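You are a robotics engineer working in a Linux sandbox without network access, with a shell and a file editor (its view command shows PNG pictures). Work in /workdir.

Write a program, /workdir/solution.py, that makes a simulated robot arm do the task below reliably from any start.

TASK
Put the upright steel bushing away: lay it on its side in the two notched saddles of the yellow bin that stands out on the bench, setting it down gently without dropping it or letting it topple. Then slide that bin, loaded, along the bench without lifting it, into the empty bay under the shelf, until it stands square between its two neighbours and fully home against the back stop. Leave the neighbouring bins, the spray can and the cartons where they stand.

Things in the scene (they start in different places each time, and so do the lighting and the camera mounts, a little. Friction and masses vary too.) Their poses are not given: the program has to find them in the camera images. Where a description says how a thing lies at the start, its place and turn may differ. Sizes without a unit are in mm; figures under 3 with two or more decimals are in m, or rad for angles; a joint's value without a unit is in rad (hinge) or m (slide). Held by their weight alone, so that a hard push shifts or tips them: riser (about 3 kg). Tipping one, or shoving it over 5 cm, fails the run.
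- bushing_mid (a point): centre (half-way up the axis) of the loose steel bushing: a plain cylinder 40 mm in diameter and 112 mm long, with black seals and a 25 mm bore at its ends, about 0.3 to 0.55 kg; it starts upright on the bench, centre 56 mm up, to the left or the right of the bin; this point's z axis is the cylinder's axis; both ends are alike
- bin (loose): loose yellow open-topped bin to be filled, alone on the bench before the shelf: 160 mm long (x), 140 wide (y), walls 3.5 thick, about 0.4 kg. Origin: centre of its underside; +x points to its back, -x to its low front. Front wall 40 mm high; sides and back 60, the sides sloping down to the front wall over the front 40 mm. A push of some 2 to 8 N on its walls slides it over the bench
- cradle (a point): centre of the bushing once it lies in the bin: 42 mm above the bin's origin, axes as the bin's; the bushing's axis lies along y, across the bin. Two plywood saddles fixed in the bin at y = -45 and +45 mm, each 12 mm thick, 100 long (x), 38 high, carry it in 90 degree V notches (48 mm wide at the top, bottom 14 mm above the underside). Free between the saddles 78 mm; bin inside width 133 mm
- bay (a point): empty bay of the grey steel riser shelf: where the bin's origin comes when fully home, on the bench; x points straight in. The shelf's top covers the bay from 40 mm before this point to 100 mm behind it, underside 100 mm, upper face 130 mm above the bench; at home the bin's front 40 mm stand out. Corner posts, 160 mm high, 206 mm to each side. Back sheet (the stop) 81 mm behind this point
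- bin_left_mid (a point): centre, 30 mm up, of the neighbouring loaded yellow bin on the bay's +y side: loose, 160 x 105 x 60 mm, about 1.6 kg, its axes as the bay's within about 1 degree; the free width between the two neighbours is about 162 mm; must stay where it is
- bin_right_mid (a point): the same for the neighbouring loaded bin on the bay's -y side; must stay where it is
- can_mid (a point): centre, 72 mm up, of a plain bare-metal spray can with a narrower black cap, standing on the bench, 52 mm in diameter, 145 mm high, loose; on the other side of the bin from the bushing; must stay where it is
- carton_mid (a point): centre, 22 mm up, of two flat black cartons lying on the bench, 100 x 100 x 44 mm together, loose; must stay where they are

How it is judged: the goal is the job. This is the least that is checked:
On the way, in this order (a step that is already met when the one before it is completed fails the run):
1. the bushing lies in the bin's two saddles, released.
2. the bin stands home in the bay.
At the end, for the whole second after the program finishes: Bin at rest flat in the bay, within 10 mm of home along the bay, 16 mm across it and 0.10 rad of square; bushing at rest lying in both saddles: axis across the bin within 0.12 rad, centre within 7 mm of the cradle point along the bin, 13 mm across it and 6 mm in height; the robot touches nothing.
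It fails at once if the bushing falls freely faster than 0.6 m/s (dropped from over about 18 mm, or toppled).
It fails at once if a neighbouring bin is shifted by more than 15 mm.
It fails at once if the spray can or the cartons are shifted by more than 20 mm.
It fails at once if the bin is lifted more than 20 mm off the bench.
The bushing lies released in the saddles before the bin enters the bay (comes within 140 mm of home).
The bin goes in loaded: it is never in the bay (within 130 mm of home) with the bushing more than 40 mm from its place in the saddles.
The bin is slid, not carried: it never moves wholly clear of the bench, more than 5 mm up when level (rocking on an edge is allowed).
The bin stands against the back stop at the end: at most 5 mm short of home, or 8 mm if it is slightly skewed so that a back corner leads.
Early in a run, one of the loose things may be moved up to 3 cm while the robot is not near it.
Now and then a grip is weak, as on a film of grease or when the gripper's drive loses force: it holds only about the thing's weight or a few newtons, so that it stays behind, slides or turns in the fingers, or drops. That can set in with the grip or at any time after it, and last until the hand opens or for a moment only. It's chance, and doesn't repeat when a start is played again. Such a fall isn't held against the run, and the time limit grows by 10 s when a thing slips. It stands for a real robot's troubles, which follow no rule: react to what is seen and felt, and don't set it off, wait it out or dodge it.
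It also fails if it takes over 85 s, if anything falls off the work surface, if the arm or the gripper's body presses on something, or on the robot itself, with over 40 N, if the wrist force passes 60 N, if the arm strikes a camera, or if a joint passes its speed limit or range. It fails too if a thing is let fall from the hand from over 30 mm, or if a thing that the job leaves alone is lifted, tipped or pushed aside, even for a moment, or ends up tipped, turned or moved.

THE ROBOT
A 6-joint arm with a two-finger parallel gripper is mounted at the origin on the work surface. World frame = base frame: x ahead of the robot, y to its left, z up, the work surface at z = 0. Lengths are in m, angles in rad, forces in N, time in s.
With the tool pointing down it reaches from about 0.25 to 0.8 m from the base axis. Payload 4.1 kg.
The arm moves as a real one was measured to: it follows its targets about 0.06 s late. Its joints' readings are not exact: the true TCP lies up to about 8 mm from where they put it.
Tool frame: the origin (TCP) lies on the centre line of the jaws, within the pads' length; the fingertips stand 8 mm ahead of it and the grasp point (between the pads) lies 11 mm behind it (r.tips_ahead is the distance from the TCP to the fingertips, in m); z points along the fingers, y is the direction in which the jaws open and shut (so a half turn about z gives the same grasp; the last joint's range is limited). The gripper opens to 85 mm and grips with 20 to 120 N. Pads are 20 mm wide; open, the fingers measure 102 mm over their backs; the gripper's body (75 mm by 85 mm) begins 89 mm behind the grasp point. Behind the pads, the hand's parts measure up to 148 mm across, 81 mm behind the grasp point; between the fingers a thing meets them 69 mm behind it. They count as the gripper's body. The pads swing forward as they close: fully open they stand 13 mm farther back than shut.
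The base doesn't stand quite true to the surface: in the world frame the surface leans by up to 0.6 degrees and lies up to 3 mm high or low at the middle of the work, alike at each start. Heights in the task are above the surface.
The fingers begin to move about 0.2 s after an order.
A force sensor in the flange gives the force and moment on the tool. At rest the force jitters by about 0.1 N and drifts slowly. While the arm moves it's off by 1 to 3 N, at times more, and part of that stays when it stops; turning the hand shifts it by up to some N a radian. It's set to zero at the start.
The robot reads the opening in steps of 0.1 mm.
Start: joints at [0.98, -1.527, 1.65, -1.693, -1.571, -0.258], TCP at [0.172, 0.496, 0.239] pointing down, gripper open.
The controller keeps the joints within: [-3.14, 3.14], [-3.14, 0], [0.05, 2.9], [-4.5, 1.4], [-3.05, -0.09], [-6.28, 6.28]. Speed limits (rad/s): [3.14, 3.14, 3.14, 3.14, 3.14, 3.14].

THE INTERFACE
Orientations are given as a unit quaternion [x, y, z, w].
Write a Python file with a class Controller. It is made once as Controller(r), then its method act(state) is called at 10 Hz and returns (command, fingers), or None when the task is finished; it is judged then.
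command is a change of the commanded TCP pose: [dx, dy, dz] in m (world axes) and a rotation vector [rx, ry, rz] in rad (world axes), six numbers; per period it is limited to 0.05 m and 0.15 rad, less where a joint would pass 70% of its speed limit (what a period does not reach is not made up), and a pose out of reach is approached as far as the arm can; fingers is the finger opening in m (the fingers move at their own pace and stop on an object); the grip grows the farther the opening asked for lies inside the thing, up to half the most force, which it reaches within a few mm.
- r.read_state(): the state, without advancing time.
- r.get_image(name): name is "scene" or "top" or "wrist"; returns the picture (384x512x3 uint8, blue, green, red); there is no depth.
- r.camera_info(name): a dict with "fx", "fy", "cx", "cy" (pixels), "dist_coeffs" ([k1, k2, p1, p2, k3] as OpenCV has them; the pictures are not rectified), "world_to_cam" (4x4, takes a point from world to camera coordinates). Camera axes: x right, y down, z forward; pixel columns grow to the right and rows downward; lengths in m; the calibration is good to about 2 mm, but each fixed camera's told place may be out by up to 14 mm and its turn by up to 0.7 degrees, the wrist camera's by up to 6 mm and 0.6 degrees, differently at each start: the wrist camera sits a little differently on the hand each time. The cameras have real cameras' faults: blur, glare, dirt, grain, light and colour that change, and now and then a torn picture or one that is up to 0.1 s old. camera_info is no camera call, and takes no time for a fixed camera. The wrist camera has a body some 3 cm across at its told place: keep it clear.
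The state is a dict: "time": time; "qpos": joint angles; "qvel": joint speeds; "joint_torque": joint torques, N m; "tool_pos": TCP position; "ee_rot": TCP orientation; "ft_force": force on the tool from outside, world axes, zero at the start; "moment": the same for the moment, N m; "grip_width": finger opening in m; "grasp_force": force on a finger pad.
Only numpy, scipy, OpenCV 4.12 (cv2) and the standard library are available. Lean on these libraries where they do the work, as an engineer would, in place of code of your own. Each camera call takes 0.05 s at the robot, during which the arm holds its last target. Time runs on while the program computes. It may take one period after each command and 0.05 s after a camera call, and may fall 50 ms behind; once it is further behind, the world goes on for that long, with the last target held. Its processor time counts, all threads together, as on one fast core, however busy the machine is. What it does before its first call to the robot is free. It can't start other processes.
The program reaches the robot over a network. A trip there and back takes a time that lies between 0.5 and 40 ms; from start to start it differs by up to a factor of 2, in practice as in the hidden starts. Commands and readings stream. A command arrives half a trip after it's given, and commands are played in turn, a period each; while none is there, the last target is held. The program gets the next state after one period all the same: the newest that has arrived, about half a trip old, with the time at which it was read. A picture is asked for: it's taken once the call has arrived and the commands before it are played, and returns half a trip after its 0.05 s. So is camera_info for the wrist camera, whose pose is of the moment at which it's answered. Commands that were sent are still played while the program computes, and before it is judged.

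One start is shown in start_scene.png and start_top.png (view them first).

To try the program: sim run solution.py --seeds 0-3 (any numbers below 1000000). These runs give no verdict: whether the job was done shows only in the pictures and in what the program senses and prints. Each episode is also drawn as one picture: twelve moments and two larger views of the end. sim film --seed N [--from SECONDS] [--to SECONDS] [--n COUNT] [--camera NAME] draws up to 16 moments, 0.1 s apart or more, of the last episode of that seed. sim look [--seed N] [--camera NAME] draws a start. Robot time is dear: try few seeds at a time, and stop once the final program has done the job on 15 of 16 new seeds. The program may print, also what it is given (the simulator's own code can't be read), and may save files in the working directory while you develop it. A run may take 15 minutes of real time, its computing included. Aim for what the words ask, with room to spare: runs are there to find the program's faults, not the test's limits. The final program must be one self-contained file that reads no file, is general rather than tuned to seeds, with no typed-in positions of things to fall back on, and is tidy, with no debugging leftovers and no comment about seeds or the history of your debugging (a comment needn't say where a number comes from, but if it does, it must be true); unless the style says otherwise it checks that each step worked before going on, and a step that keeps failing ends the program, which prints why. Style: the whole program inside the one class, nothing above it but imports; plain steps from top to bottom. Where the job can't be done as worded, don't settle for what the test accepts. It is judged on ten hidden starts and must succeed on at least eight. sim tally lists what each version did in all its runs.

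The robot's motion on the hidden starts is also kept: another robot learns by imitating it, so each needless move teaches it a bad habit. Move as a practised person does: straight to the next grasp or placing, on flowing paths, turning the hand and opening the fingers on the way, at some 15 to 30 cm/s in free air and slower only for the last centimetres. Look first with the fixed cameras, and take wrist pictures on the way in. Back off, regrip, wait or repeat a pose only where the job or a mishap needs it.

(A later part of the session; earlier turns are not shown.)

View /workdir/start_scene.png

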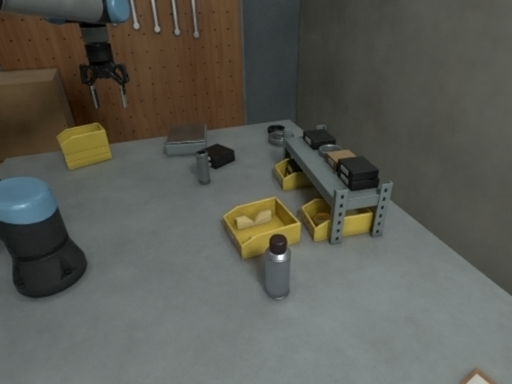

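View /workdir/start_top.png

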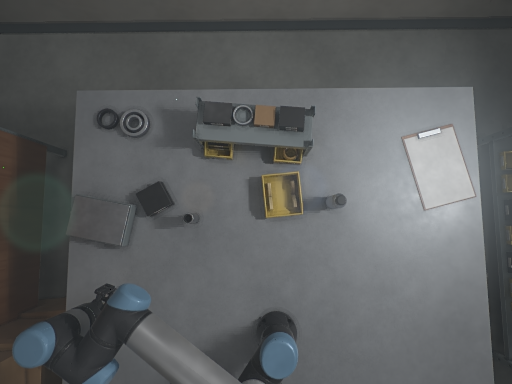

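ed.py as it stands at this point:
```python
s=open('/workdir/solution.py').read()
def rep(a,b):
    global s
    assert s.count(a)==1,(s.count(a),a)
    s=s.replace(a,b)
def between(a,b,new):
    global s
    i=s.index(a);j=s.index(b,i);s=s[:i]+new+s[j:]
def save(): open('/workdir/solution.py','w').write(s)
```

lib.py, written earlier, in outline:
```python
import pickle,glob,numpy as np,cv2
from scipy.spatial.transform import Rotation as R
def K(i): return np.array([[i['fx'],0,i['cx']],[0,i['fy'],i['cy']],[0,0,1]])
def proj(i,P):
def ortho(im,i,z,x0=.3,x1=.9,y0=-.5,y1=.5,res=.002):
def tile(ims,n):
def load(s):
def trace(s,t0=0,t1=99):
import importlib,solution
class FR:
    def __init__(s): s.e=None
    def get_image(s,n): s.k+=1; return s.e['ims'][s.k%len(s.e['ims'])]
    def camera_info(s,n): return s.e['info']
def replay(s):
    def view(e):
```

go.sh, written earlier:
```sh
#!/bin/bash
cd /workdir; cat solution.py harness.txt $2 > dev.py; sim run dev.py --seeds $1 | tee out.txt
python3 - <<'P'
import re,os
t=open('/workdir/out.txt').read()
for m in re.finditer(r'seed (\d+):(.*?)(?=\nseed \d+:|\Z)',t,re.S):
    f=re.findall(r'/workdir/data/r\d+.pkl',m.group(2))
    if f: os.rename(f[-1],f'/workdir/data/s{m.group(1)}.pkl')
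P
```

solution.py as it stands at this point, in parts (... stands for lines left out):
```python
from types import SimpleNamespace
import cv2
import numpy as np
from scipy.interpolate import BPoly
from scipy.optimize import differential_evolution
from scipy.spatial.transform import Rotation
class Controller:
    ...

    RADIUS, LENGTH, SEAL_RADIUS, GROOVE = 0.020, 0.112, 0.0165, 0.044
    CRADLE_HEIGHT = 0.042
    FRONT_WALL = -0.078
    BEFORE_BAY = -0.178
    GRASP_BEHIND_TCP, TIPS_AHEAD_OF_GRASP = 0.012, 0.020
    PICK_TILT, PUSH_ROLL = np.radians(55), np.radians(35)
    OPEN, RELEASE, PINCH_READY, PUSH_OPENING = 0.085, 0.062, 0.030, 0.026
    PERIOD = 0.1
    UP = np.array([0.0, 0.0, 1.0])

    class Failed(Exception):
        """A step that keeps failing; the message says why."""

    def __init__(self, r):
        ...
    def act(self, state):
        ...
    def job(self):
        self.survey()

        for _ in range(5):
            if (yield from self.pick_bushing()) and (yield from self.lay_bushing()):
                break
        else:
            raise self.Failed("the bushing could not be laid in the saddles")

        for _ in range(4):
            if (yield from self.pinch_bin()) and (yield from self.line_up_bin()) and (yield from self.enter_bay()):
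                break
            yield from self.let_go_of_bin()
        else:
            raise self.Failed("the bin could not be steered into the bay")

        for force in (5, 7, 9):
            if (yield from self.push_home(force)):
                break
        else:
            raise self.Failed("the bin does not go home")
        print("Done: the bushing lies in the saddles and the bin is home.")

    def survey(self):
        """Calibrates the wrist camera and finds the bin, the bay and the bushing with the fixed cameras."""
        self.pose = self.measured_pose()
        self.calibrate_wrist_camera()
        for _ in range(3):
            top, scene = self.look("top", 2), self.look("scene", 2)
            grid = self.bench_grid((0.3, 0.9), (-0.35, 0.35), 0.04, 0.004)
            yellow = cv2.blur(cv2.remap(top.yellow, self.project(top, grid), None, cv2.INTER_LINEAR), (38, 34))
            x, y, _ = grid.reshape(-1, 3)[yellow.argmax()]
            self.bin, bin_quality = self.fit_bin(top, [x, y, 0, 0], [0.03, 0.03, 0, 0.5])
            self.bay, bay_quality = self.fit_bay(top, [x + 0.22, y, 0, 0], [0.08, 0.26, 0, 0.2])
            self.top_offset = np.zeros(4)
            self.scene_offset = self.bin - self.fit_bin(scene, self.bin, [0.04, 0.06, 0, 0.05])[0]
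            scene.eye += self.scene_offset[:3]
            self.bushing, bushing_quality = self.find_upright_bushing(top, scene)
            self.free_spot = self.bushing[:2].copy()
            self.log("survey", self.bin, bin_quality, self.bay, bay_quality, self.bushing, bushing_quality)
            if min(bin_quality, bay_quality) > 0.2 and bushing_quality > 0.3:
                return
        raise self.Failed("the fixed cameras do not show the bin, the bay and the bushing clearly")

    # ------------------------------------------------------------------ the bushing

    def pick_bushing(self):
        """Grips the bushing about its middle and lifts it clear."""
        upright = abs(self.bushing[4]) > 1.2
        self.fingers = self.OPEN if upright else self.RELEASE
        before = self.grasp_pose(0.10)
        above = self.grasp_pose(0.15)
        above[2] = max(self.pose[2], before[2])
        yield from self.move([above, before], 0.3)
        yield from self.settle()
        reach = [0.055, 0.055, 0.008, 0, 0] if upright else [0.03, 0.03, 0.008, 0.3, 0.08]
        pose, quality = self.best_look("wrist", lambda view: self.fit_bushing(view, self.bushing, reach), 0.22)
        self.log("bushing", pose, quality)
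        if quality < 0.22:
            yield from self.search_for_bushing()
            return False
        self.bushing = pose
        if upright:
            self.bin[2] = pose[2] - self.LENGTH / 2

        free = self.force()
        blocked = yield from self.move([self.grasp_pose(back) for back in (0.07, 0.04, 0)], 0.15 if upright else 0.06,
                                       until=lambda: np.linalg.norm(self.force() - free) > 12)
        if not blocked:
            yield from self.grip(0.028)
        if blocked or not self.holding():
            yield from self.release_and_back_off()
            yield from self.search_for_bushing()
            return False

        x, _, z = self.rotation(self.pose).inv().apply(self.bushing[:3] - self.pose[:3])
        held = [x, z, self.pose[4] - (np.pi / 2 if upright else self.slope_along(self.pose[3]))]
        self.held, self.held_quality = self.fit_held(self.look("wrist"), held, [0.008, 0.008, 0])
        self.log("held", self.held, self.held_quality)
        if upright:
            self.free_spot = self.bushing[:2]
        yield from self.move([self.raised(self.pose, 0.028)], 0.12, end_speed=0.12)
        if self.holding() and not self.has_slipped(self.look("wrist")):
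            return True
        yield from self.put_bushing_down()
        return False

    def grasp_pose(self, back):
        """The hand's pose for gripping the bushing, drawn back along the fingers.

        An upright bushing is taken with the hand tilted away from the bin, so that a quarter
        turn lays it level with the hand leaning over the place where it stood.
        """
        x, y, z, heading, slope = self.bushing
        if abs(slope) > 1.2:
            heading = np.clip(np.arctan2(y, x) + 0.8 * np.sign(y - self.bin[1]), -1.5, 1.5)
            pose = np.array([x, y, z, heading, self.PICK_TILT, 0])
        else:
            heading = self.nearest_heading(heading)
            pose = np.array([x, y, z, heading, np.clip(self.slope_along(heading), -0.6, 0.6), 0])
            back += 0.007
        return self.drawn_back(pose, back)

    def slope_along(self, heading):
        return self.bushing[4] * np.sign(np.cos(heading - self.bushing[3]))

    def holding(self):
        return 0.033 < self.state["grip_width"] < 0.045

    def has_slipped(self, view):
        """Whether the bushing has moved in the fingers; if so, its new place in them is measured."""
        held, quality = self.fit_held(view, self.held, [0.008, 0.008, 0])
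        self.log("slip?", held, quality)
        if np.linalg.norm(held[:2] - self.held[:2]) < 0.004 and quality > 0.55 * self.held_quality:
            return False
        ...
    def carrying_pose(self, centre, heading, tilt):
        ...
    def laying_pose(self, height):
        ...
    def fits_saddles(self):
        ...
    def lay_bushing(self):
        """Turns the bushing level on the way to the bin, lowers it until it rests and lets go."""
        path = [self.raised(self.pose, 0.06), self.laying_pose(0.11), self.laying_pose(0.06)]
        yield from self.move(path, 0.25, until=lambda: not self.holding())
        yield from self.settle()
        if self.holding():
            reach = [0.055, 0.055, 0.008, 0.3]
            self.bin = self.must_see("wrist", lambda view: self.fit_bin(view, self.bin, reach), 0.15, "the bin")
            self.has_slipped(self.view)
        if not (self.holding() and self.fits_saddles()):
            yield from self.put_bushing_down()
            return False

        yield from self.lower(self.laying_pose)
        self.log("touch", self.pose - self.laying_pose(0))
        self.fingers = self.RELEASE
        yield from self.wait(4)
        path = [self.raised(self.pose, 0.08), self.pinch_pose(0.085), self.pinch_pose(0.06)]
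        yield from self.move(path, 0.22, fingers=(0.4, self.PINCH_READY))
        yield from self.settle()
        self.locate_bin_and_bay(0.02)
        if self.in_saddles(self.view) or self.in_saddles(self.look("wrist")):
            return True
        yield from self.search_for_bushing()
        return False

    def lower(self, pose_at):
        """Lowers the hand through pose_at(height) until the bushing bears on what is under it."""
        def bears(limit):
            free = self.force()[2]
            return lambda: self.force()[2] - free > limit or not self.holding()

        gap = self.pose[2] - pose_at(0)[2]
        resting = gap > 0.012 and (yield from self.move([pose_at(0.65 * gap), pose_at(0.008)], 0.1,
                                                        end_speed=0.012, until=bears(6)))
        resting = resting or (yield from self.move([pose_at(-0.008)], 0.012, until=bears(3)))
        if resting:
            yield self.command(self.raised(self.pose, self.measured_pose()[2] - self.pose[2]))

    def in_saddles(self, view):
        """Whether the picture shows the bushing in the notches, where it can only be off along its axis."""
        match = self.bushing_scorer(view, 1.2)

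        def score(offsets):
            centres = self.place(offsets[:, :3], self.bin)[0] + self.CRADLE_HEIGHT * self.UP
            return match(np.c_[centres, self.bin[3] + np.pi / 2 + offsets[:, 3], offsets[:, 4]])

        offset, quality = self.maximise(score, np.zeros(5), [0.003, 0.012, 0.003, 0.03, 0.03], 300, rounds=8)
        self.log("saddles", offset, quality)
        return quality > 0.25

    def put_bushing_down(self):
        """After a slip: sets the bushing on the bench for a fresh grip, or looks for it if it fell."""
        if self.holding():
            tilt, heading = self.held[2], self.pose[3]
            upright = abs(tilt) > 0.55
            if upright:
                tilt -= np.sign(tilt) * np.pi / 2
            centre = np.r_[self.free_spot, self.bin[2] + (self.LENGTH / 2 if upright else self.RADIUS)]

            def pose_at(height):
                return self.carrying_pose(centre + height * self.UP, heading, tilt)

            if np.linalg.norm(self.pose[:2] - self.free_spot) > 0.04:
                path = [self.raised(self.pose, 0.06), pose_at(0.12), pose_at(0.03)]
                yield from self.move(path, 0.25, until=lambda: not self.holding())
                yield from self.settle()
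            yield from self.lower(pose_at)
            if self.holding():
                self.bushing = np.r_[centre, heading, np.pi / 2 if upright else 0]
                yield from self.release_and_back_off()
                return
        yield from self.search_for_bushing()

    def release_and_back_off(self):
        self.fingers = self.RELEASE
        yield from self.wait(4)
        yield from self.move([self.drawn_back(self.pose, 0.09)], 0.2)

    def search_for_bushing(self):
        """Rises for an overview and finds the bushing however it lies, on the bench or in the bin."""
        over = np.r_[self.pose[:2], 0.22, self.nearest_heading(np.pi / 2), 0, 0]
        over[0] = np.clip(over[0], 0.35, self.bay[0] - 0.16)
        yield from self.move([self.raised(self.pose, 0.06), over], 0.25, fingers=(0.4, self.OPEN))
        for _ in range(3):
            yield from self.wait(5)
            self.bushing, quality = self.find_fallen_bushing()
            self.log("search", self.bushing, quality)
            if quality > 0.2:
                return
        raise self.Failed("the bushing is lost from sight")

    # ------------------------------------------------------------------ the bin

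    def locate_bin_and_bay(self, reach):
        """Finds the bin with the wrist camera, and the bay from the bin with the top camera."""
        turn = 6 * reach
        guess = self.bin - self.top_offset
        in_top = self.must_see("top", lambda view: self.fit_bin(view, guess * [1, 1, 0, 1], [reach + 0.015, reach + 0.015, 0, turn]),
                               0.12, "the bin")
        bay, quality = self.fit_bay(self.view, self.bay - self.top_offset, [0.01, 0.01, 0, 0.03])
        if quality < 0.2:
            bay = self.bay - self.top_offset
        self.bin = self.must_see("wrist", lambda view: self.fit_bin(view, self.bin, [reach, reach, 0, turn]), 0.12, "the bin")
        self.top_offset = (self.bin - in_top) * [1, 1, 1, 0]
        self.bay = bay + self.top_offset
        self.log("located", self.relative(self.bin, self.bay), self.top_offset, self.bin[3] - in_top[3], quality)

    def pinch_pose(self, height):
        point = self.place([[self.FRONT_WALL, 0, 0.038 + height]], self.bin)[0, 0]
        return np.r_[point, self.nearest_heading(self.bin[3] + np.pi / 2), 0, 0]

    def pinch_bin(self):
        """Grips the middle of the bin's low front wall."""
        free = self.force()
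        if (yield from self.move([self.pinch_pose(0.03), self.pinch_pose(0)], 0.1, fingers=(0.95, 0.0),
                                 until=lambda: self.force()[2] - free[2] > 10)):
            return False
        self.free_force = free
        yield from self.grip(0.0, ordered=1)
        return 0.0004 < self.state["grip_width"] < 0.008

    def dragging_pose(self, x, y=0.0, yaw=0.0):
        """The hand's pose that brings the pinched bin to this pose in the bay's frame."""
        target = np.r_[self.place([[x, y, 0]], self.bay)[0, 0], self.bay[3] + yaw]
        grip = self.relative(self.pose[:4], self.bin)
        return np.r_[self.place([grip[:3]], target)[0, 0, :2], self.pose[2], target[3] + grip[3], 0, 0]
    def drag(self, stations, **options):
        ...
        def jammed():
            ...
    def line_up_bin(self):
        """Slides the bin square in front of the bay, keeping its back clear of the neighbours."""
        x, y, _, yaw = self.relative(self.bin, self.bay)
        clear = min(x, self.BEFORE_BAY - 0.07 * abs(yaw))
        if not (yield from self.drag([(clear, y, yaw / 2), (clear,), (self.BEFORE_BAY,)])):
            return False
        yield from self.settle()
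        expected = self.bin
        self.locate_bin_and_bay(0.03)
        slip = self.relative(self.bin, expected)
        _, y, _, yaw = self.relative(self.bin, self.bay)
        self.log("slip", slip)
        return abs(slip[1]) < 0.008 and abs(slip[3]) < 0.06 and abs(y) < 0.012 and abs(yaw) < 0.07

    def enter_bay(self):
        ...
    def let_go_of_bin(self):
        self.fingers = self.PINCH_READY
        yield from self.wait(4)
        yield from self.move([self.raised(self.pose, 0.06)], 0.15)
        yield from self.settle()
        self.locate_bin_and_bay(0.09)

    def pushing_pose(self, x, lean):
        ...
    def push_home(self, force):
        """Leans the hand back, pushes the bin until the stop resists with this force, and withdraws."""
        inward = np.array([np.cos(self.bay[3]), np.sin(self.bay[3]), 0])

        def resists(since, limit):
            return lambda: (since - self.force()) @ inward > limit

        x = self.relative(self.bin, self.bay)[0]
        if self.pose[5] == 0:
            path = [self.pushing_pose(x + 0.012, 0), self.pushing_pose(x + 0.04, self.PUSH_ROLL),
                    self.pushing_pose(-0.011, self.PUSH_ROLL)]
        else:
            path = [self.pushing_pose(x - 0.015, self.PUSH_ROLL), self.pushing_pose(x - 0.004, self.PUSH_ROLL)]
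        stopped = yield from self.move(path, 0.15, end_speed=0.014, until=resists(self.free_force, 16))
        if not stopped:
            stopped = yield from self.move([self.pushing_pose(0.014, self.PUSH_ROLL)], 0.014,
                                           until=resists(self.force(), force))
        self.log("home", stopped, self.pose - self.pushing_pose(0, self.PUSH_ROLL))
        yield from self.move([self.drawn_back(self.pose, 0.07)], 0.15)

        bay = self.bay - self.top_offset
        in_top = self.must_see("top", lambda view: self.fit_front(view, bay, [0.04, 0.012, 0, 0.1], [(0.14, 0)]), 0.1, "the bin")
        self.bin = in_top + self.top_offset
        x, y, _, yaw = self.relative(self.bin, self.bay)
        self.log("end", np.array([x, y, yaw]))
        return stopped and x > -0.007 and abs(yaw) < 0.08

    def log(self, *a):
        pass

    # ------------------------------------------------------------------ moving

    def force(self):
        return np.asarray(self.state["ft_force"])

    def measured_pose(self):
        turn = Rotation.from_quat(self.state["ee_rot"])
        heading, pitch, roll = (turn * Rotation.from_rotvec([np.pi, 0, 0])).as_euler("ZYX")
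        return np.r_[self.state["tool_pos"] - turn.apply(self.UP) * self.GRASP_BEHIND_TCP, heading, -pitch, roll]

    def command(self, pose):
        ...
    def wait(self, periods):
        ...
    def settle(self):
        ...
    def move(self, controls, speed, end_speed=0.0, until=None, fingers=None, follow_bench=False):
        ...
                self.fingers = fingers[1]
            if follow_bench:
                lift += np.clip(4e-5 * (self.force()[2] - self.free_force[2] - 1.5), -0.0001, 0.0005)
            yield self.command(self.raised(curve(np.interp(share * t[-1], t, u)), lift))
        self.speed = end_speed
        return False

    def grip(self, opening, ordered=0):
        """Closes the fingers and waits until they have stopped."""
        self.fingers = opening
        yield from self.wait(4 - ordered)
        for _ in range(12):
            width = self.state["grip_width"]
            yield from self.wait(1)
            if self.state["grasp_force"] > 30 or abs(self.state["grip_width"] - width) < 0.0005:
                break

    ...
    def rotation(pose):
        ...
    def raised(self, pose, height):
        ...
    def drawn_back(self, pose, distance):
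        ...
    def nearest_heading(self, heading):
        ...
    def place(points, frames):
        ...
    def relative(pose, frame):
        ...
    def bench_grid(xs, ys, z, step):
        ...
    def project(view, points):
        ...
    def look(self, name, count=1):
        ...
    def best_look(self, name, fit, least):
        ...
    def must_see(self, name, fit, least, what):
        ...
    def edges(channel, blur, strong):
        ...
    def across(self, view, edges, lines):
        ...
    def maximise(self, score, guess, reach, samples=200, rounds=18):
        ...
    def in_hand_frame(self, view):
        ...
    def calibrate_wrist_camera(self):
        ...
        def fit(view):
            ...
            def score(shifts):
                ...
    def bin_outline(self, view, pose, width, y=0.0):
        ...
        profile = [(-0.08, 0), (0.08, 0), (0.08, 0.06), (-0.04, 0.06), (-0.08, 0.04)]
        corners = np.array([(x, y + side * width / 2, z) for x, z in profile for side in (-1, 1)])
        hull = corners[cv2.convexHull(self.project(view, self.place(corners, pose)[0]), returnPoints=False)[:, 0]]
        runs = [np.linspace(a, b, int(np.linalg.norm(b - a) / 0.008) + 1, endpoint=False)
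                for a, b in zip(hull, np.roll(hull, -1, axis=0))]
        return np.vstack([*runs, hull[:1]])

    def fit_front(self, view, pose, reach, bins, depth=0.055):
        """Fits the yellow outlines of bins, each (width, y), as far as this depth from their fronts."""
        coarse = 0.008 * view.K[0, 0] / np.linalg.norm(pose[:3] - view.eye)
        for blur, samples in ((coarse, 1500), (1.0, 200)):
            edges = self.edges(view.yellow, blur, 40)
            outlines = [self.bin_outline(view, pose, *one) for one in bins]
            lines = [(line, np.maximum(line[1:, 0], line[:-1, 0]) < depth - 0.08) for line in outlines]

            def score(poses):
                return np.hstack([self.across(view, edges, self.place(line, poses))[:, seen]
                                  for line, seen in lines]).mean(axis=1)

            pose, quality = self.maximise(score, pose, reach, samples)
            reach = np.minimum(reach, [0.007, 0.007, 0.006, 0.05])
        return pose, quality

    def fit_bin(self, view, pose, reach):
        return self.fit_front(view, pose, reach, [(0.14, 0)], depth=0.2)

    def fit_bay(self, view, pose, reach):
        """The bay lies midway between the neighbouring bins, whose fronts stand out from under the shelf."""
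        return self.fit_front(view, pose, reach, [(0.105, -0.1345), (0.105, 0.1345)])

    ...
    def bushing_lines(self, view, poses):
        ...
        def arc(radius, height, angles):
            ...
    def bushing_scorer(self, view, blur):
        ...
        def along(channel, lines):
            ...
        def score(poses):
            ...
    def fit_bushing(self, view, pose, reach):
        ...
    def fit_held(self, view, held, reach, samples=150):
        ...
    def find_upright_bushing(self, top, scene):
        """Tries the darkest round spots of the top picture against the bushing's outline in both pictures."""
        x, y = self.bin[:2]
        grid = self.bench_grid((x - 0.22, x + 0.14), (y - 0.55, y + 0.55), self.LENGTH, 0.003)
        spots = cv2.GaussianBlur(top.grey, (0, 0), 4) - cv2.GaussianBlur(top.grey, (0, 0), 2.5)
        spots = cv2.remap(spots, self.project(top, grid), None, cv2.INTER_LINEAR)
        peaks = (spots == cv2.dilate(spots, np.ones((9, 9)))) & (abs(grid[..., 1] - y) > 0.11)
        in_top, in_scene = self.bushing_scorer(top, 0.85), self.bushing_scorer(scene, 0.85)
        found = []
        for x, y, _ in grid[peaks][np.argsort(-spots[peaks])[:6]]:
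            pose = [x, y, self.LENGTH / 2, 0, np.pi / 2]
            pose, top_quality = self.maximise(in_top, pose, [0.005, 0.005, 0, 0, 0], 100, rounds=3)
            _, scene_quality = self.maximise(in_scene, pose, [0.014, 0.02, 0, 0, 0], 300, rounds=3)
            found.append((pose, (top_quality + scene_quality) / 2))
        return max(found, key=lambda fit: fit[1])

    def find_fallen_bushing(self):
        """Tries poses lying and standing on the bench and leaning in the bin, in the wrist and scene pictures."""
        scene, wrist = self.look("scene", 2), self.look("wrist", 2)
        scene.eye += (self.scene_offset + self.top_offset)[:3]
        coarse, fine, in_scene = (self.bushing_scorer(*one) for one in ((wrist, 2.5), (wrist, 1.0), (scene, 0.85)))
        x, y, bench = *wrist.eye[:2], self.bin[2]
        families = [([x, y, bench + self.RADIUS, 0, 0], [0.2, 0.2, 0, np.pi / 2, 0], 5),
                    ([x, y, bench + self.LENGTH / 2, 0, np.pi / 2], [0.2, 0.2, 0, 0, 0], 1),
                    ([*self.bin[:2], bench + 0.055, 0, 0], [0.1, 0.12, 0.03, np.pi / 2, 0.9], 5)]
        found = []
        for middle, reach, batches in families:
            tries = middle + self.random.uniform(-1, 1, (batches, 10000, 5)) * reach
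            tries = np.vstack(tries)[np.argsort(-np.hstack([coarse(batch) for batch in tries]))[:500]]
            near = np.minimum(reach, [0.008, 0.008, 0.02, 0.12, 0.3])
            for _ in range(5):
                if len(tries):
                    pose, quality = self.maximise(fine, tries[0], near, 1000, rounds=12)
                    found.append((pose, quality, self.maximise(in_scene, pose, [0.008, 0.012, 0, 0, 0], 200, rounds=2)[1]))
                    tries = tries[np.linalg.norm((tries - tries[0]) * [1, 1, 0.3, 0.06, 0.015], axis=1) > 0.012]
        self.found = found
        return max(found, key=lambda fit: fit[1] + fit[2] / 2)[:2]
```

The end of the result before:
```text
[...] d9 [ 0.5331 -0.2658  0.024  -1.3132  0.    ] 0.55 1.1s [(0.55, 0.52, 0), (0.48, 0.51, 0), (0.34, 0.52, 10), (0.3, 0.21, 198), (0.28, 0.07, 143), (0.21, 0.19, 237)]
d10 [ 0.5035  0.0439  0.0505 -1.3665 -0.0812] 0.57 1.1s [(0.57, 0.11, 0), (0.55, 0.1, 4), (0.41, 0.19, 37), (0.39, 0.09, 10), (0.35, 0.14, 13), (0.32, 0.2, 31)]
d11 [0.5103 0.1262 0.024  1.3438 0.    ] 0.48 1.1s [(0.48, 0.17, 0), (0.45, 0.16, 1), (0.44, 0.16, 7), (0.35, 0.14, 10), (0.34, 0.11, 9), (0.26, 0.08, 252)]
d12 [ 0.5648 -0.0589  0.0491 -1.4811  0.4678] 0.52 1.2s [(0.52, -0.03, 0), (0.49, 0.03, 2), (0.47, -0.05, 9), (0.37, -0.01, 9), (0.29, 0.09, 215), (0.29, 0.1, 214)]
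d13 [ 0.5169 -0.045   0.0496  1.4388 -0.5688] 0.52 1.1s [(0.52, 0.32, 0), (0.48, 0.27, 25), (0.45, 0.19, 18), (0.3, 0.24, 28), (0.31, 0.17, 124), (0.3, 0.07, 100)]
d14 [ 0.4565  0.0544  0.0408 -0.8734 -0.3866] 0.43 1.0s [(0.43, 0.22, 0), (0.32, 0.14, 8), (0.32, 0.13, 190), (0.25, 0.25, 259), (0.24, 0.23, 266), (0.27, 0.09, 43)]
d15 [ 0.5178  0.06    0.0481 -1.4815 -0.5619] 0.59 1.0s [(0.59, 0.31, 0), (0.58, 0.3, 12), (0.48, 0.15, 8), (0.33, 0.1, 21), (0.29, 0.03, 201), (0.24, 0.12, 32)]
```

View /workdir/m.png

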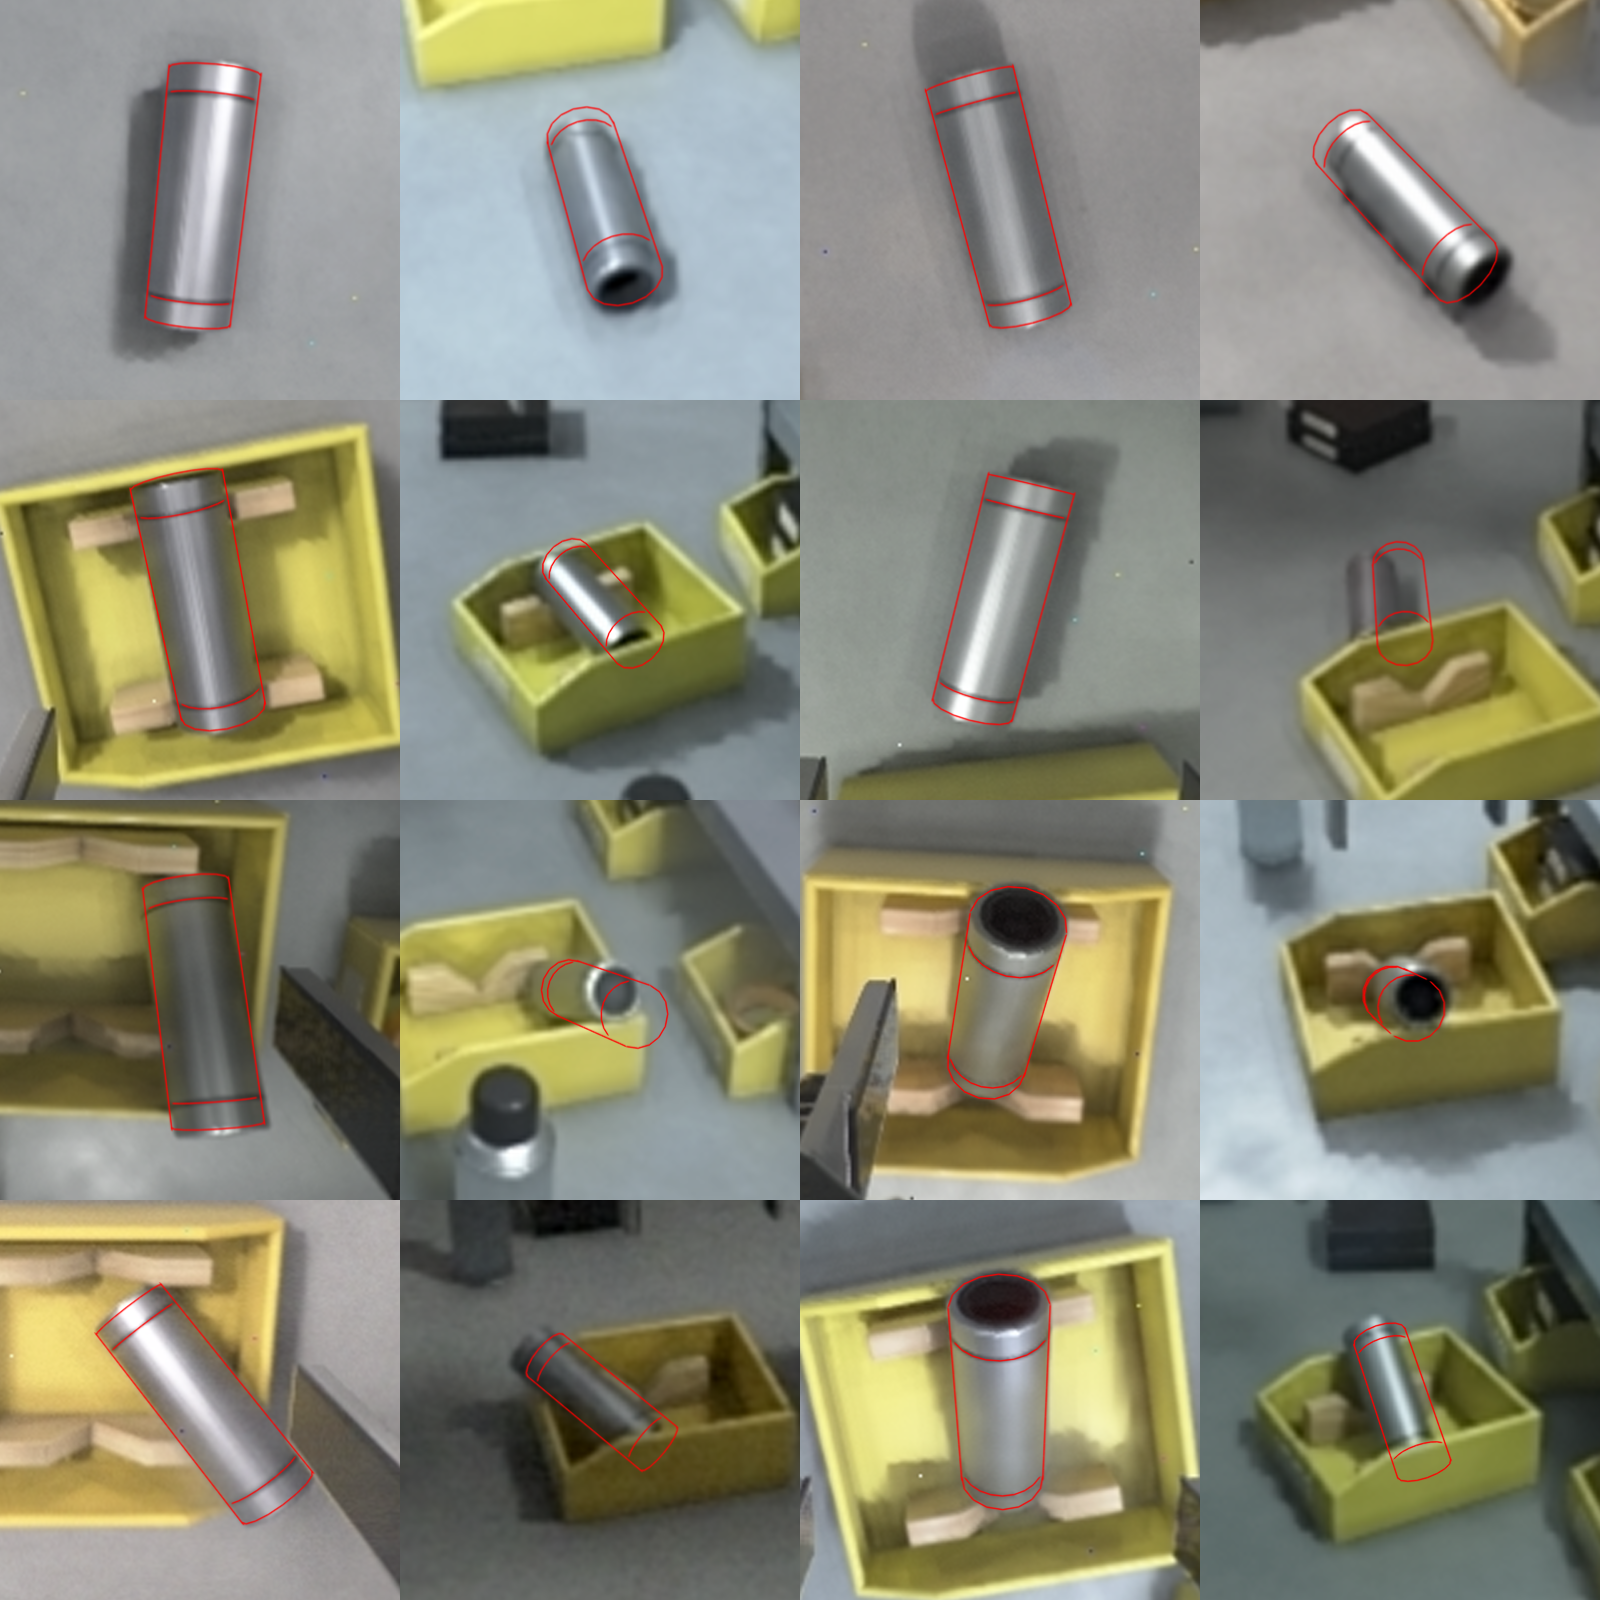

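```bash
cd /workdir; python3 - <<'E'
from ed import *
rep('''            if (yield from self.pick_bushing()) and (yield from self.lay_bushing()):
                break
''','''            laid = self.near_cradle() or ((yield from self.pick_bushing()) and (yield from self.lay_bushing()))
            if laid and (yield from self.check_saddles()):
                break
''')
rep('''            self.scene_offset = self.bin - self.fit_bin(scene, self.bin, [0.04, 0.06, 0, 0.05])[0]
            scene.eye += self.scene_offset[:3]
''','''            scene.eye += (self.bin - self.fit_bin(scene, self.bin, [0.04, 0.06, 0, 0.05])[0])[:3]
''')
between("        upright = abs(self.bushing[4]) > 1.2\n","        x, _, z = self.rotation",'''        upright = abs(self.bushing[4]) > 1.2
        self.fingers = self.OPEN if upright else self.NARROW
        before = self.grasp_pose(0.10)
        above = self.grasp_pose(0.15)
        above[2] = max(self.pose[2], before[2])
        yield from self.move([above, before], 0.3)
        yield from self.settle()
        if upright:
            reach = [0.055, 0.055, 0.008, 0, 0]
        else:
            reach = [0.03, 0.03, 0.003, 0.3, 0] if self.bushing[4] == 0 else [0.02, 0.02, 0.02, 0.2, 0.25]
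        pose, quality = self.best_look("wrist", lambda view: self.fit_bushing(view, self.bushing, reach), 0.25)
        self.log("bushing", pose, quality)
        if quality < 0.25:
            yield from self.search_for_bushing()
            return False
        self.bushing = pose
        if upright:
            self.free_spot = pose[:2]
            self.bin[2] = pose[2] - self.LENGTH / 2

        if upright:
            blocked = yield from self.move([self.grasp_pose(back) for back in (0.07, 0.04, 0)], 0.15, until=self.feels(12))
        else:
            yield from self.move([self.grasp_pose(0.07), self.grasp_pose(0.04)], 0.15, end_speed=0.02)
            blocked = yield from self.move([self.grasp_pose(0)], 0.02, until=self.feels(6))
        if not blocked:
            yield from self.grip(0.028)
        if blocked or not self.holding():
            yield from self.move([self.drawn_back(self.pose, 0.003)], 0.05)
            yield from self.release_and_back_off()
            yield from self.search_for_bushing()
            return False

''')
rep('''        if upright:
            self.free_spot = self.bushing[:2]
''','')
rep("OPEN, RELEASE, PINCH_READY, PUSH_OPENING = 0.085, 0.062, 0.030, 0.026","OPEN, NARROW, PINCH_READY, PUSH_OPENING = 0.085, 0.058, 0.030, 0.026")
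s=s.replace("self.RELEASE","self.NARROW")
import ed; ed.s=ed.s.replace("self.RELEASE","self.NARROW")
between("        path = [self.raised(self.pose, 0.08), self.pinch_pose(0.085)","    def in_saddles",'''        return True

    def lower(self, pose_at):
        """Lowers the hand through pose_at(height) until the bushing bears on what is under it."""
        def bears(limit):
            felt = self.feels(limit, self.UP)
            return lambda: felt() or not self.holding()

        gap = self.pose[2] - pose_at(0)[2]
        resting = gap > 0.012 and (yield from self.move([pose_at(0.65 * gap), pose_at(0.008)], 0.1,
                                                        end_speed=0.012, until=bears(6)))
        resting = resting or (yield from self.move([pose_at(-0.008)], 0.012, until=bears(3)))
        if resting:
            yield self.command(self.raised(self.pose, self.measured_pose()[2] - self.pose[2]))

    def check_saddles(self):
        """Looks at the laid bushing from above the bin's front wall, where the hand has to go next."""
        yield from self.go_above_front_wall()
        if self.in_saddles(self.view) or self.in_saddles(self.look("wrist")):
            return True
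        yield from self.search_for_bushing()
        if self.near_cradle():
            yield from self.go_above_front_wall()
            return True
        return False

    def near_cradle(self):
        x, y, z, heading = self.relative(self.bushing[:4], self.bin)
        return (abs(x) < 0.007 and abs(y) < 0.014 and abs(z - self.CRADLE_HEIGHT) < 0.012
                and abs(np.cos(heading)) < 0.1 and abs(self.bushing[4]) < 0.15)

''')
rep('''            tilt, heading = self.held[2], self.pose[3]
            upright = abs(tilt) > 0.55
            if upright:
                tilt -= np.sign(tilt) * np.pi / 2
            centre = np.r_[self.free_spot, self.bin[2] + (self.LENGTH / 2 if upright else self.RADIUS)]
''','''            level, standing = self.held[2], self.held[2] - np.copysign(np.pi / 2, self.held[2])
            upright = abs(standing - self.pose[4]) + abs(standing) / 2 < abs(level - self.pose[4]) + abs(level) / 2
            heading, tilt = self.pose[3], standing if upright else level
            centre = np.r_[self.free_spot, self.bin[2] + (self.LENGTH / 2 if upright else self.RADIUS)]
''')
between("        for _ in range(3):\n            yield from self.wait(5)","    def pinch_pose",'''        for _ in range(3):
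            yield from self.settle()
            view = self.look("wrist", 2)
            bin_pose, quality = self.fit_bin(view, self.bin, [0.06, 0.06, 0, 0.4])
            if quality > 0.25:
                self.bin = bin_pose
            self.bushing, quality = self.find_fallen_bushing(view)
            self.log("search", self.bushing, quality)
            if quality > 0.33:
                return
        raise self.Failed("the bushing is lost from sight")

    # ------------------------------------------------------------------ the bin

    def go_above_front_wall(self):
        """Brings the hand upright over the bin's front wall, ready to pinch it, and locates the bin."""
        clear = self.raised(self.pose, max(0.13 - self.pose[2], 0))
        yield from self.move([clear, self.pinch_pose(0.085), self.pinch_pose(0.06)], 0.22, fingers=(0.4, self.PINCH_READY))
        yield from self.settle()
        self.locate_bin_and_bay()

    def locate_bin_and_bay(self):
        """Finds the bin and the bay with the top camera, and ties them to the hand with the wrist camera."""
        def fit_in_top(view):
            guess = (self.bin - self.top_offset) * [1, 1, 0, 1]
            fits = [self.fit_bin(view, guess, [0.035, 0.035, 0, 0.15])]
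            if fits[0][1] < 0.3:
                fits.append(self.fit_bin(view, guess, [0.08, 0.15, 0, 0.7], samples=8000))
            return max(fits, key=lambda fit: fit[1])

        bin_in_top = self.must_see("top", fit_in_top, 0.12, "the bin")
        bay_in_top, quality = self.fit_bay(self.view, self.bay - self.top_offset, [0.01, 0.01, 0, 0.03])
        if quality < 0.2:
            bay_in_top = self.bay - self.top_offset
        guess = bin_in_top + self.top_offset
        guess[2] = self.bin[2]
        self.bin, quality = self.best_look("wrist", lambda view: self.fit_bin(view, guess, [0.035, 0.035, 0, 0.08]), 0.08)
        if quality < 0.08:
            self.bin = guess
        self.top_offset = (self.bin - bin_in_top) * [1, 1, 1, 0]
        self.bay = bay_in_top + self.top_offset
        self.log("located", self.relative(self.bin, self.bay), self.top_offset, self.bin[3] - bin_in_top[3], quality)

''')
rep('''        free = self.force()
        if (yield from self.move([self.pinch_pose(0.03), self.pinch_pose(0)], 0.1, fingers=(0.95, 0.0),
                                 until=lambda: self.force()[2] - free[2] > 10)):
            return False
        self.free_force = free
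        yield from self.grip(0.0, ordered=1)
''','''        self.free_force = self.force()
        if (yield from self.move([self.pinch_pose(0.03), self.pinch_pose(0)], 0.1, until=self.feels(10))):
            return False
        yield from self.grip(0.0)
''')
rep("def grip(self, opening, ordered=0)","def grip(self, opening)");rep("self.wait(4 - ordered)","self.wait(4)")
rep("        self.locate_bin_and_bay(0.03)\n","        self.locate_bin_and_bay()\n")
rep('''        yield from self.move([self.raised(self.pose, 0.06)], 0.15)
        yield from self.settle()
        self.locate_bin_and_bay(0.09)
''','''        yield from self.go_above_front_wall()
''')
rep('''        inward = np.array([np.cos(self.bay[3]), np.sin(self.bay[3]), 0])

        def resists(since, limit):
            return lambda: (since - self.force()) @ inward > limit

''','''        outward = -np.array([np.cos(self.bay[3]), np.sin(self.bay[3]), 0])
''')
rep("until=resists(self.free_force, 16))","until=self.feels(15, outward))")
rep('''0.014,
                                           until=resists(self.force(), force))''','''0.014, until=self.feels(force, outward))''')
rep("x > -0.007 and","x > -0.003 and")
rep('''    def measured_pose(self):''','''    def feels(self, limit, direction=None):
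        """A test of whether the force on the hand has changed from now by more than limit, in this direction or any."""
        before = self.force()
        if direction is None:
            return lambda: np.linalg.norm(self.force() - before) > limit
        return lambda: (self.force() - before) @ direction > limit

    def measured_pose(self):''')
rep("def fit_front(self, view, pose, reach, bins, depth=0.055):","def fit_front(self, view, pose, reach, bins, depth=0.055, samples=1500):")
rep("for blur, samples in ((coarse, 1500), (1.0, 200)):","for blur, count in ((coarse, samples), (1.0, 200)):")
rep("self.maximise(score, pose, reach, samples)\n            reach = np.minimum(reach, [0.007","self.maximise(score, pose, reach, count)\n            reach = np.minimum(reach, [0.007")
rep("def fit_bin(self, view, pose, reach):\n        return self.fit_front(view, pose, reach, [(0.14, 0)], depth=0.2)","def fit_bin(self, view, pose, reach, samples=1500):\n        return self.fit_front(view, pose, reach, [(0.14, 0)], 0.2, samples)")
between("    def find_fallen_bushing","        families =",'''    def find_fallen_bushing(self, view):
        """Tries poses lying on the bench, standing on it and leaning in the bin against a wrist picture."""
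        coarse, fine = self.bushing_scorer(view, 2.5), self.bushing_scorer(view, 1.0)
        x, y, bench = *view.eye[:2], self.bin[2]
''')
rep('''                    pose, quality = self.maximise(fine, tries[0], near, 1000, rounds=12)
                    found.append((pose, quality, self.maximise(in_scene, pose, [0.008, 0.012, 0, 0, 0], 200, rounds=2)[1]))
''','''                    found.append(self.maximise(fine, tries[0], near, 1000, rounds=12))
''')
rep('''        self.found = found
        return max(found, key=lambda fit: fit[1] + fit[2] / 2)[:2]
''','''        return max(found, key=lambda fit: fit[1])
''')
save()
E
cat > t8.py <<'E'
from lib import *
import time
cv2.setNumThreads(1)
class GR:
    def __init__(s,g): s.g=g;s.k=0
    def get_image(s,n): s.k+=1;return s.g[n][s.k%len(s.g[n])]
    def camera_info(s,n): return s.g[n+'_i']
src=open('solution.py').read().replace("(top_quality + scene_quality) / 2))\n","(top_quality + scene_quality) / 2));self.found=found\n")
ns={};exec(src,ns)
for k,g in enumerate(G):
    c=ns['Controller'](GR(g));c.state=g['state'];t=time.process_time();c.survey()
    print(k,c.bin,c.bay,c.bushing[:2],sorted([round(float(f[1]),2) for f in c.found])[::-1][:3],'%.2f'%(time.process_time()-t))
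E
python3 t8.py; sed -i 's/uniform(-0.25,0.12)/uniform(-0.25,0.12) if s.bushing[0]>0.45 or s.bushing[1]>0.24 else 0.6/' inj1.txt;  ./go.sh 12-15 inj1.txt | grep -v "^    /work"
```

```text
0 [ 0.5255 -0.0541  0.     -0.1687] [ 0.7466  0.0672  0.     -0.1076] [0.5739 0.3069] [0.49, 0.23, 0.2] 0.27
1 [ 0.4989  0.0525  0.     -0.0243] [0.6879 0.083  0.     0.0894] [ 0.5516 -0.2629] [0.53, 0.27, 0.21] 0.27
2 [0.5247 0.0228 0.     0.0563] [ 0.7354  0.0745  0.     -0.0883] [ 0.5576 -0.2587] [0.53, 0.35, 0.24] 0.25
3 [0.5138 0.001  0.     0.227 ] [ 0.7048 -0.0478  0.      0.0166] [0.3838 0.3294] [0.48, 0.38, 0.18] 0.27
4 [0.5104 0.0572 0.     0.1592] [ 0.717  -0.0842  0.     -0.0571] [0.4517 0.2227] [0.55, 0.34, 0.13] 0.28
5 [ 0.5022  0.0374  0.     -0.0753] [ 0.7348  0.0435  0.     -0.098 ] [ 0.5005 -0.3135] [0.58, 0.24, 0.22] 0.25
6 [0.5011 0.0526 0.     0.1497] [ 0.7208 -0.1427  0.     -0.0296] [0.4194 0.2799] [0.48, 0.25, 0.16] 0.26
7 [ 0.5108 -0.0094  0.      0.0257] [ 0.7266 -0.0166  0.     -0.0482] [0.5619 0.24  ] [0.51, 0.29, 0.16] 0.25
8 [ 0.5082 -0.0457  0.     -0.0289] [0.7249 0.1024 0.     0.0426] [ 0.4712 -0.4256] [0.61, 0.24, 0.21] 0.26
9 [0.5198 0.0444 0.     0.1342] [0.7225 0.0192 0.     0.0423] [ 0.5353 -0.3425] [0.6, 0.17, 0.15] 0.25
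10 [0.5124 0.0318 0.     0.2121] [ 0.7064 -0.03    0.     -0.0788] [0.3861 0.2299] [0.52, 0.16, 0.12] 0.23
11 [ 0.5026 -0.026   0.      0.1446] [ 0.7142  0.0007  0.     -0.0815] [0.4596 0.209 ] [0.46, 0.27, 0.12] 0.23
12 [ 0.506  -0.0196  0.     -0.0279] [ 0.7328  0.0576  0.     -0.0728] [0.4028 0.2437] [0.56, 0.24, 0.19] 0.26
13 [ 0.5181  0.0011  0.     -0.0424] [ 0.7153 -0.0511  0.     -0.0491] [ 0.4742 -0.3758] [0.61, 0.19, 0.15] 0.26
14 [0.5131 0.0387 0.     0.0225] [ 0.726  -0.1136  0.      0.081 ] [ 0.5317 -0.1555] [0.58, 0.24, 0.17] 0.28
15 [0.5148 0.058  0.     0.1985] [ 0.7051  0.0363  0.     -0.0885] [0.4032 0.246 ] [0.5, 0.27, 0.2] 0.24
16 [ 0.4913  0.0713  0.     -0.2396] [ 0.7245  0.0068  0.     -0.0273] [0.4053 0.3533] [0.51, 0.2, 0.19] 0.24
17 [0.4988 0.0123 0.     0.2385] [ 0.7143 -0.0688  0.     -0.0385] [ 0.5791 -0.4048] [0.58, 0.23, 0.17] 0.24
18 [ 0.5223  0.0527  0.     -0.2414] [ 0.7301 -0.0091  0.     -0.0699] [0.5926 0.2734] [0.54, 0.25, 0.17] 0.25
19 [0.5223 0.026  0.     0.0662] [ 0.7342  0.1507  0.     -0.0809] [0.5526 0.308 ] [0.47, 0.24, 0.23] 0.24
seed 12: ran (27.36 s, 1.68 s of it while the program computed)
  peaks (forces smoothed over 0.04 s; joint_speed as a share of its limit): {'wrist_N': 11.58, 'joint_speed': 0.61}
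  printed:
    0.0 mount [0.0001 0.0012 0.0031] 0.71
    0.0 survey [ 0.5059 -0.0196  0.     -0.0279] 0.62 [ 0.7329  0.0575  0.     -0.0731] 0.6 [0.4028 0.2433 0.056  0.     1.5708] 0.56
    inject at tilt -0.1520232633763428
    2.9 bushing [0.4241 0.2438 0.0581 0.     1.5708] 0.67
    4.6 held [ 0.0019 -0.0016 -0.6109] 0.62
    5.0 slip? [ 0.0019 -0.0016 -0.6109] 0.62
    8.0 search [ 0.5491 -0.0622  0.0516 -1.3867  0.6114] 0.5
    10.7 bushing [ 0.5488 -0.0667  0.0498 -1.4299  0.6848] 0.51
    14.0 held [-0.0009  0.0051  0.0848] 0.39
    14.4 slip? [-0.0009  0.0052  0.0848] 0.42
    15.9   see wrist [ 0.5107 -0.041   0.0062 -0.0466] 0.33
    15.9 slip? [-0.0008  0.0044  0.0848] 0.47
    17.8 touch [ 0.      0.     -0.0038  0.      0.      0.    ]
    19.4   see top [ 0.5073 -0.0276  0.     -0.0471] 0.42
    19.4 located [-0.2185 -0.1017  0.      0.0209] [ 0.0053 -0.0148  0.0062 -0.    ] -0.01 0.29
    19.4 saddles [-0.0008  0.0035 -0.0027 -0.0024  0.0133] 0.56
    22.4   see top [ 0.5582  0.0671  0.     -0.0772] 0.49
    22.4 located [-0.1748 -0.0033  0.     -0.0102] [ 0.0063 -0.0118  0.0071 -0.    ] -0.01 0.12
    22.4 slip [ 0.0042 -0.0004  0.     -0.009 ]
    25.2 home True [-0.004   0.0003  0.      0.      0.      0.    ]
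    26.0   see top [ 0.7363  0.0571  0.     -0.065 ] 0.54
    26.0 end [ 0.0036 -0.0004  0.0074]
    Done: the bushing lies in the saddles and the bin is home.
seed 13: ran (27.36 s, 1.56 s of it while the program computed)
  peaks (forces smoothed over 0.04 s; joint_speed as a share of its limit): {'wrist_N': 10.51, 'joint_speed': 0.63}
  printed:
    0.0 mount [ 0.0018 -0.0027  0.0021] 0.63
    0.0 survey [ 0.5185  0.0012  0.     -0.0428] 0.56 [ 0.7152 -0.0511  0.     -0.0497] 0.53 [ 0.4745 -0.3759  0.056   0.      1.5708] 0.6
    inject at tilt 0.045268212430425114
    4.2 bushing [ 0.4637 -0.3897  0.0578  0.      1.5708] 0.65
    6.0 held [ 0.0003 -0.0038 -0.6109] 0.56
    6.3 slip? [ 0.0001 -0.003  -0.6109] 0.56
    9.0 search [ 0.5266 -0.0515  0.0608  1.4182 -0.632 ] 0.53
    11.6 bushing [ 0.524  -0.0462  0.0464  1.4542 -0.4929] 0.58
    14.9 held [-0.0017  0.0056  0.    ] 0.36
    15.3 slip? [-0.003   0.0077  0.    ] 0.37
    16.6   see wrist [ 0.5246 -0.0305  0.0058 -0.0612] 0.37
    16.6 slip? [-0.0029  0.0081  0.    ] 0.42
    18.4 touch [ 0.      0.     -0.0025  0.      0.      0.    ]
    20.0   see top [ 0.5344 -0.0183  0.     -0.0514] 0.37
    20.0 located [-0.1822  0.0238  0.     -0.0125] [-0.0093 -0.0135  0.0058 -0.    ] -0.01 0.43
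    20.0 saddles [-0.0002 -0.003  -0.0016  0.0043 -0.0214] 0.59
    22.3   see top [ 0.5369 -0.0412  0.     -0.0257] 0.38
    22.3 located [-0.1791  0.0013  0.     -0.001 ] [-0.0074 -0.0134  0.0056 -0.    ] -0.03 0.22
    22.3 slip [ 0.0013  0.0013  0.     -0.0019]
    25.2 home True [-0.0026  0.0001  0.      0.      0.      0.    ]
    26.0   see top [ 0.718  -0.0507  0.     -0.0224] 0.5
    26.0 end [0.0023 0.0009 0.0277]
    Done: the bushing lies in the saddles and the bin is home.
seed 14: ran (52.55 s, 4.53 s of it while the program computed)
  peaks (forces smoothed over 0.04 s; joint_speed as a share of its limit): {'wrist_N': 45.6, 'joint_speed': 0.68}
  printed:
    0.0 mount [ 0.0043 -0.0006  0.0003] 0.7
    0.0 survey [0.513  0.0387 0.     0.0223] 0.59 [ 0.726  -0.1136  0.      0.0812] 0.44 [ 0.5319 -0.1555  0.056   0.      1.5708] 0.58
    inject at tilt 0.05904899176591588
    3.7 bushing [ 0.5368 -0.1709  0.0599  0.      1.5708] 0.64
    5.5 held [ 0.0005 -0.0035 -0.6109] 0.53
    5.9 slip? [ 0.0001 -0.0026 -0.6109] 0.53
    8.6 search [ 0.4481  0.0607  0.0409 -1.1807 -0.4804] 0.43
    11.3 bushing [ 0.4478  0.0566  0.0472 -1.1696 -0.3966] 0.59
    16.6 search [ 0.4502  0.0588  0.0408 -1.177  -0.3544] 0.46
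    19.2 bushing [ 0.4474  0.0591  0.0447 -1.185  -0.4595] 0.54
    24.6 search [ 0.449   0.0584  0.0417 -1.1704 -0.3636] 0.43
    27.2 bushing [ 0.4462  0.0611  0.0429 -1.1821 -0.5052] 0.53
    32.8 search [ 0.4485  0.0572  0.0481 -1.212  -0.5384] 0.36
    35.3 bushing [ 0.4475  0.0585  0.0454 -1.1842 -0.4153] 0.56
    38.5 held [-0.0015  0.0149  0.    ] 0.23
    38.9 slip? [-0.0027  0.0183  0.    ] 0.3
    40.3   see wrist [ 0.5067  0.0311  0.006  -0.0329] 0.41
    40.3 slip? [-0.0012  0.0104  0.    ] 0.38
    40.3 slip?? [-0.002   0.0021  0.1175] 0.48
    42.2 touch [ 0.      0.     -0.0014  0.      0.      0.    ]
    43.8   see top [0.5008 0.0461 0.     0.0068] 0.45
    43.8 located [-0.2115  0.1778  0.     -0.1061] [ 0.007  -0.0148  0.006  -0.    ] -0.03 0.43
    43.8 saddles [-0.0009 -0.0021 -0.0014 -0.0102 -0.0165] 0.65
    47.4   see top [ 0.5545 -0.1284  0.      0.1049] 0.41
    47.4 located [-0.1729 -0.001   0.      0.0042] [ 0.0026 -0.0136  0.0052 -0.    ] -0.02 0.21
    47.4 slip [ 0.0014  0.001   0.     -0.0006]
    50.4 home True [ 0.0002  0.      0.     -0.      0.      0.    ]
    51.2   see top [ 0.7284 -0.1117  0.      0.0869] 0.32
    51.2 end [0.0018 0.0023 0.0096]
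    Done: the bushing lies in the saddles and the bin is home.
seed 15: ran (26.78 s, 1.63 s of it while the program computed)
  peaks (forces smoothed over 0.04 s; joint_speed as a share of its limit): {'wrist_N': 10.61, 'joint_speed': 0.6}
  printed:
    0.0 mount [0.0014 0.0063 0.003 ] 0.73
    0.0 survey [0.5149 0.058  0.     0.1949] 0.59 [ 0.7051  0.0363  0.     -0.0886] 0.54 [0.4032 0.2453 0.056  0.     1.5708] 0.51
    inject at tilt -0.18428530712964944
    2.9 bushing [0.3946 0.214  0.0606 0.     1.5708] 0.59
    4.4 held [ 0.0017  0.0002 -0.6109] 0.59
    4.8 slip? [ 0.0015  0.0007 -0.6109] 0.59
    8.0 search [ 0.5171  0.0603  0.0509 -1.3811 -0.5488] 0.59
    10.5 bushing [ 0.5156  0.064   0.0489 -1.3991 -0.5491] 0.59
    13.8 held [0.0016 0.0049 0.    ] 0.5
    14.2 slip? [0.0016 0.0049 0.    ] 0.47
    15.5   see wrist [0.5175 0.0499 0.008  0.1845] 0.38
    15.5 slip? [0.002  0.0043 0.    ] 0.49
    17.4 touch [ 0.     0.    -0.004  0.     0.     0.   ]
    19.0   see top [0.5159 0.0572 0.     0.2205] 0.45
    19.0 located [-0.1904  0.0041  0.      0.2727] [ 0.003  -0.0088  0.008  -0.    ] -0.04 0.37
    19.0 saddles [-0.0008  0.0013 -0.0029  0.0038  0.011 ] 0.52
    21.7   see top [ 0.5295  0.0522  0.     -0.0753] 0.48
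    21.7 located [-0.1764  0.0002  0.     -0.0034] [ 0.0046 -0.0079  0.0081 -0.    ] -0.02 0.16
    21.7 slip [ 0.0031  0.0013  0.     -0.0028]
    24.6 home True [-0.0026  0.0002  0.      0.      0.      0.    ]
    25.4   see top [ 0.7078  0.0389  0.     -0.0776] 0.48
    25.4 end [0.0024 0.0027 0.0107]
    Done: the bushing lies in the saddles and the bin is home.
seed 12 drawn, picture: /workdir/pics/film_49_12.png
seed 13 drawn, picture: /workdir/pics/film_49_13.png
seed 14 drawn, picture: /workdir/pics/film_49_14.png
seed 15 drawn, picture: /workdir/pics/film_49_15.png
4 run
```

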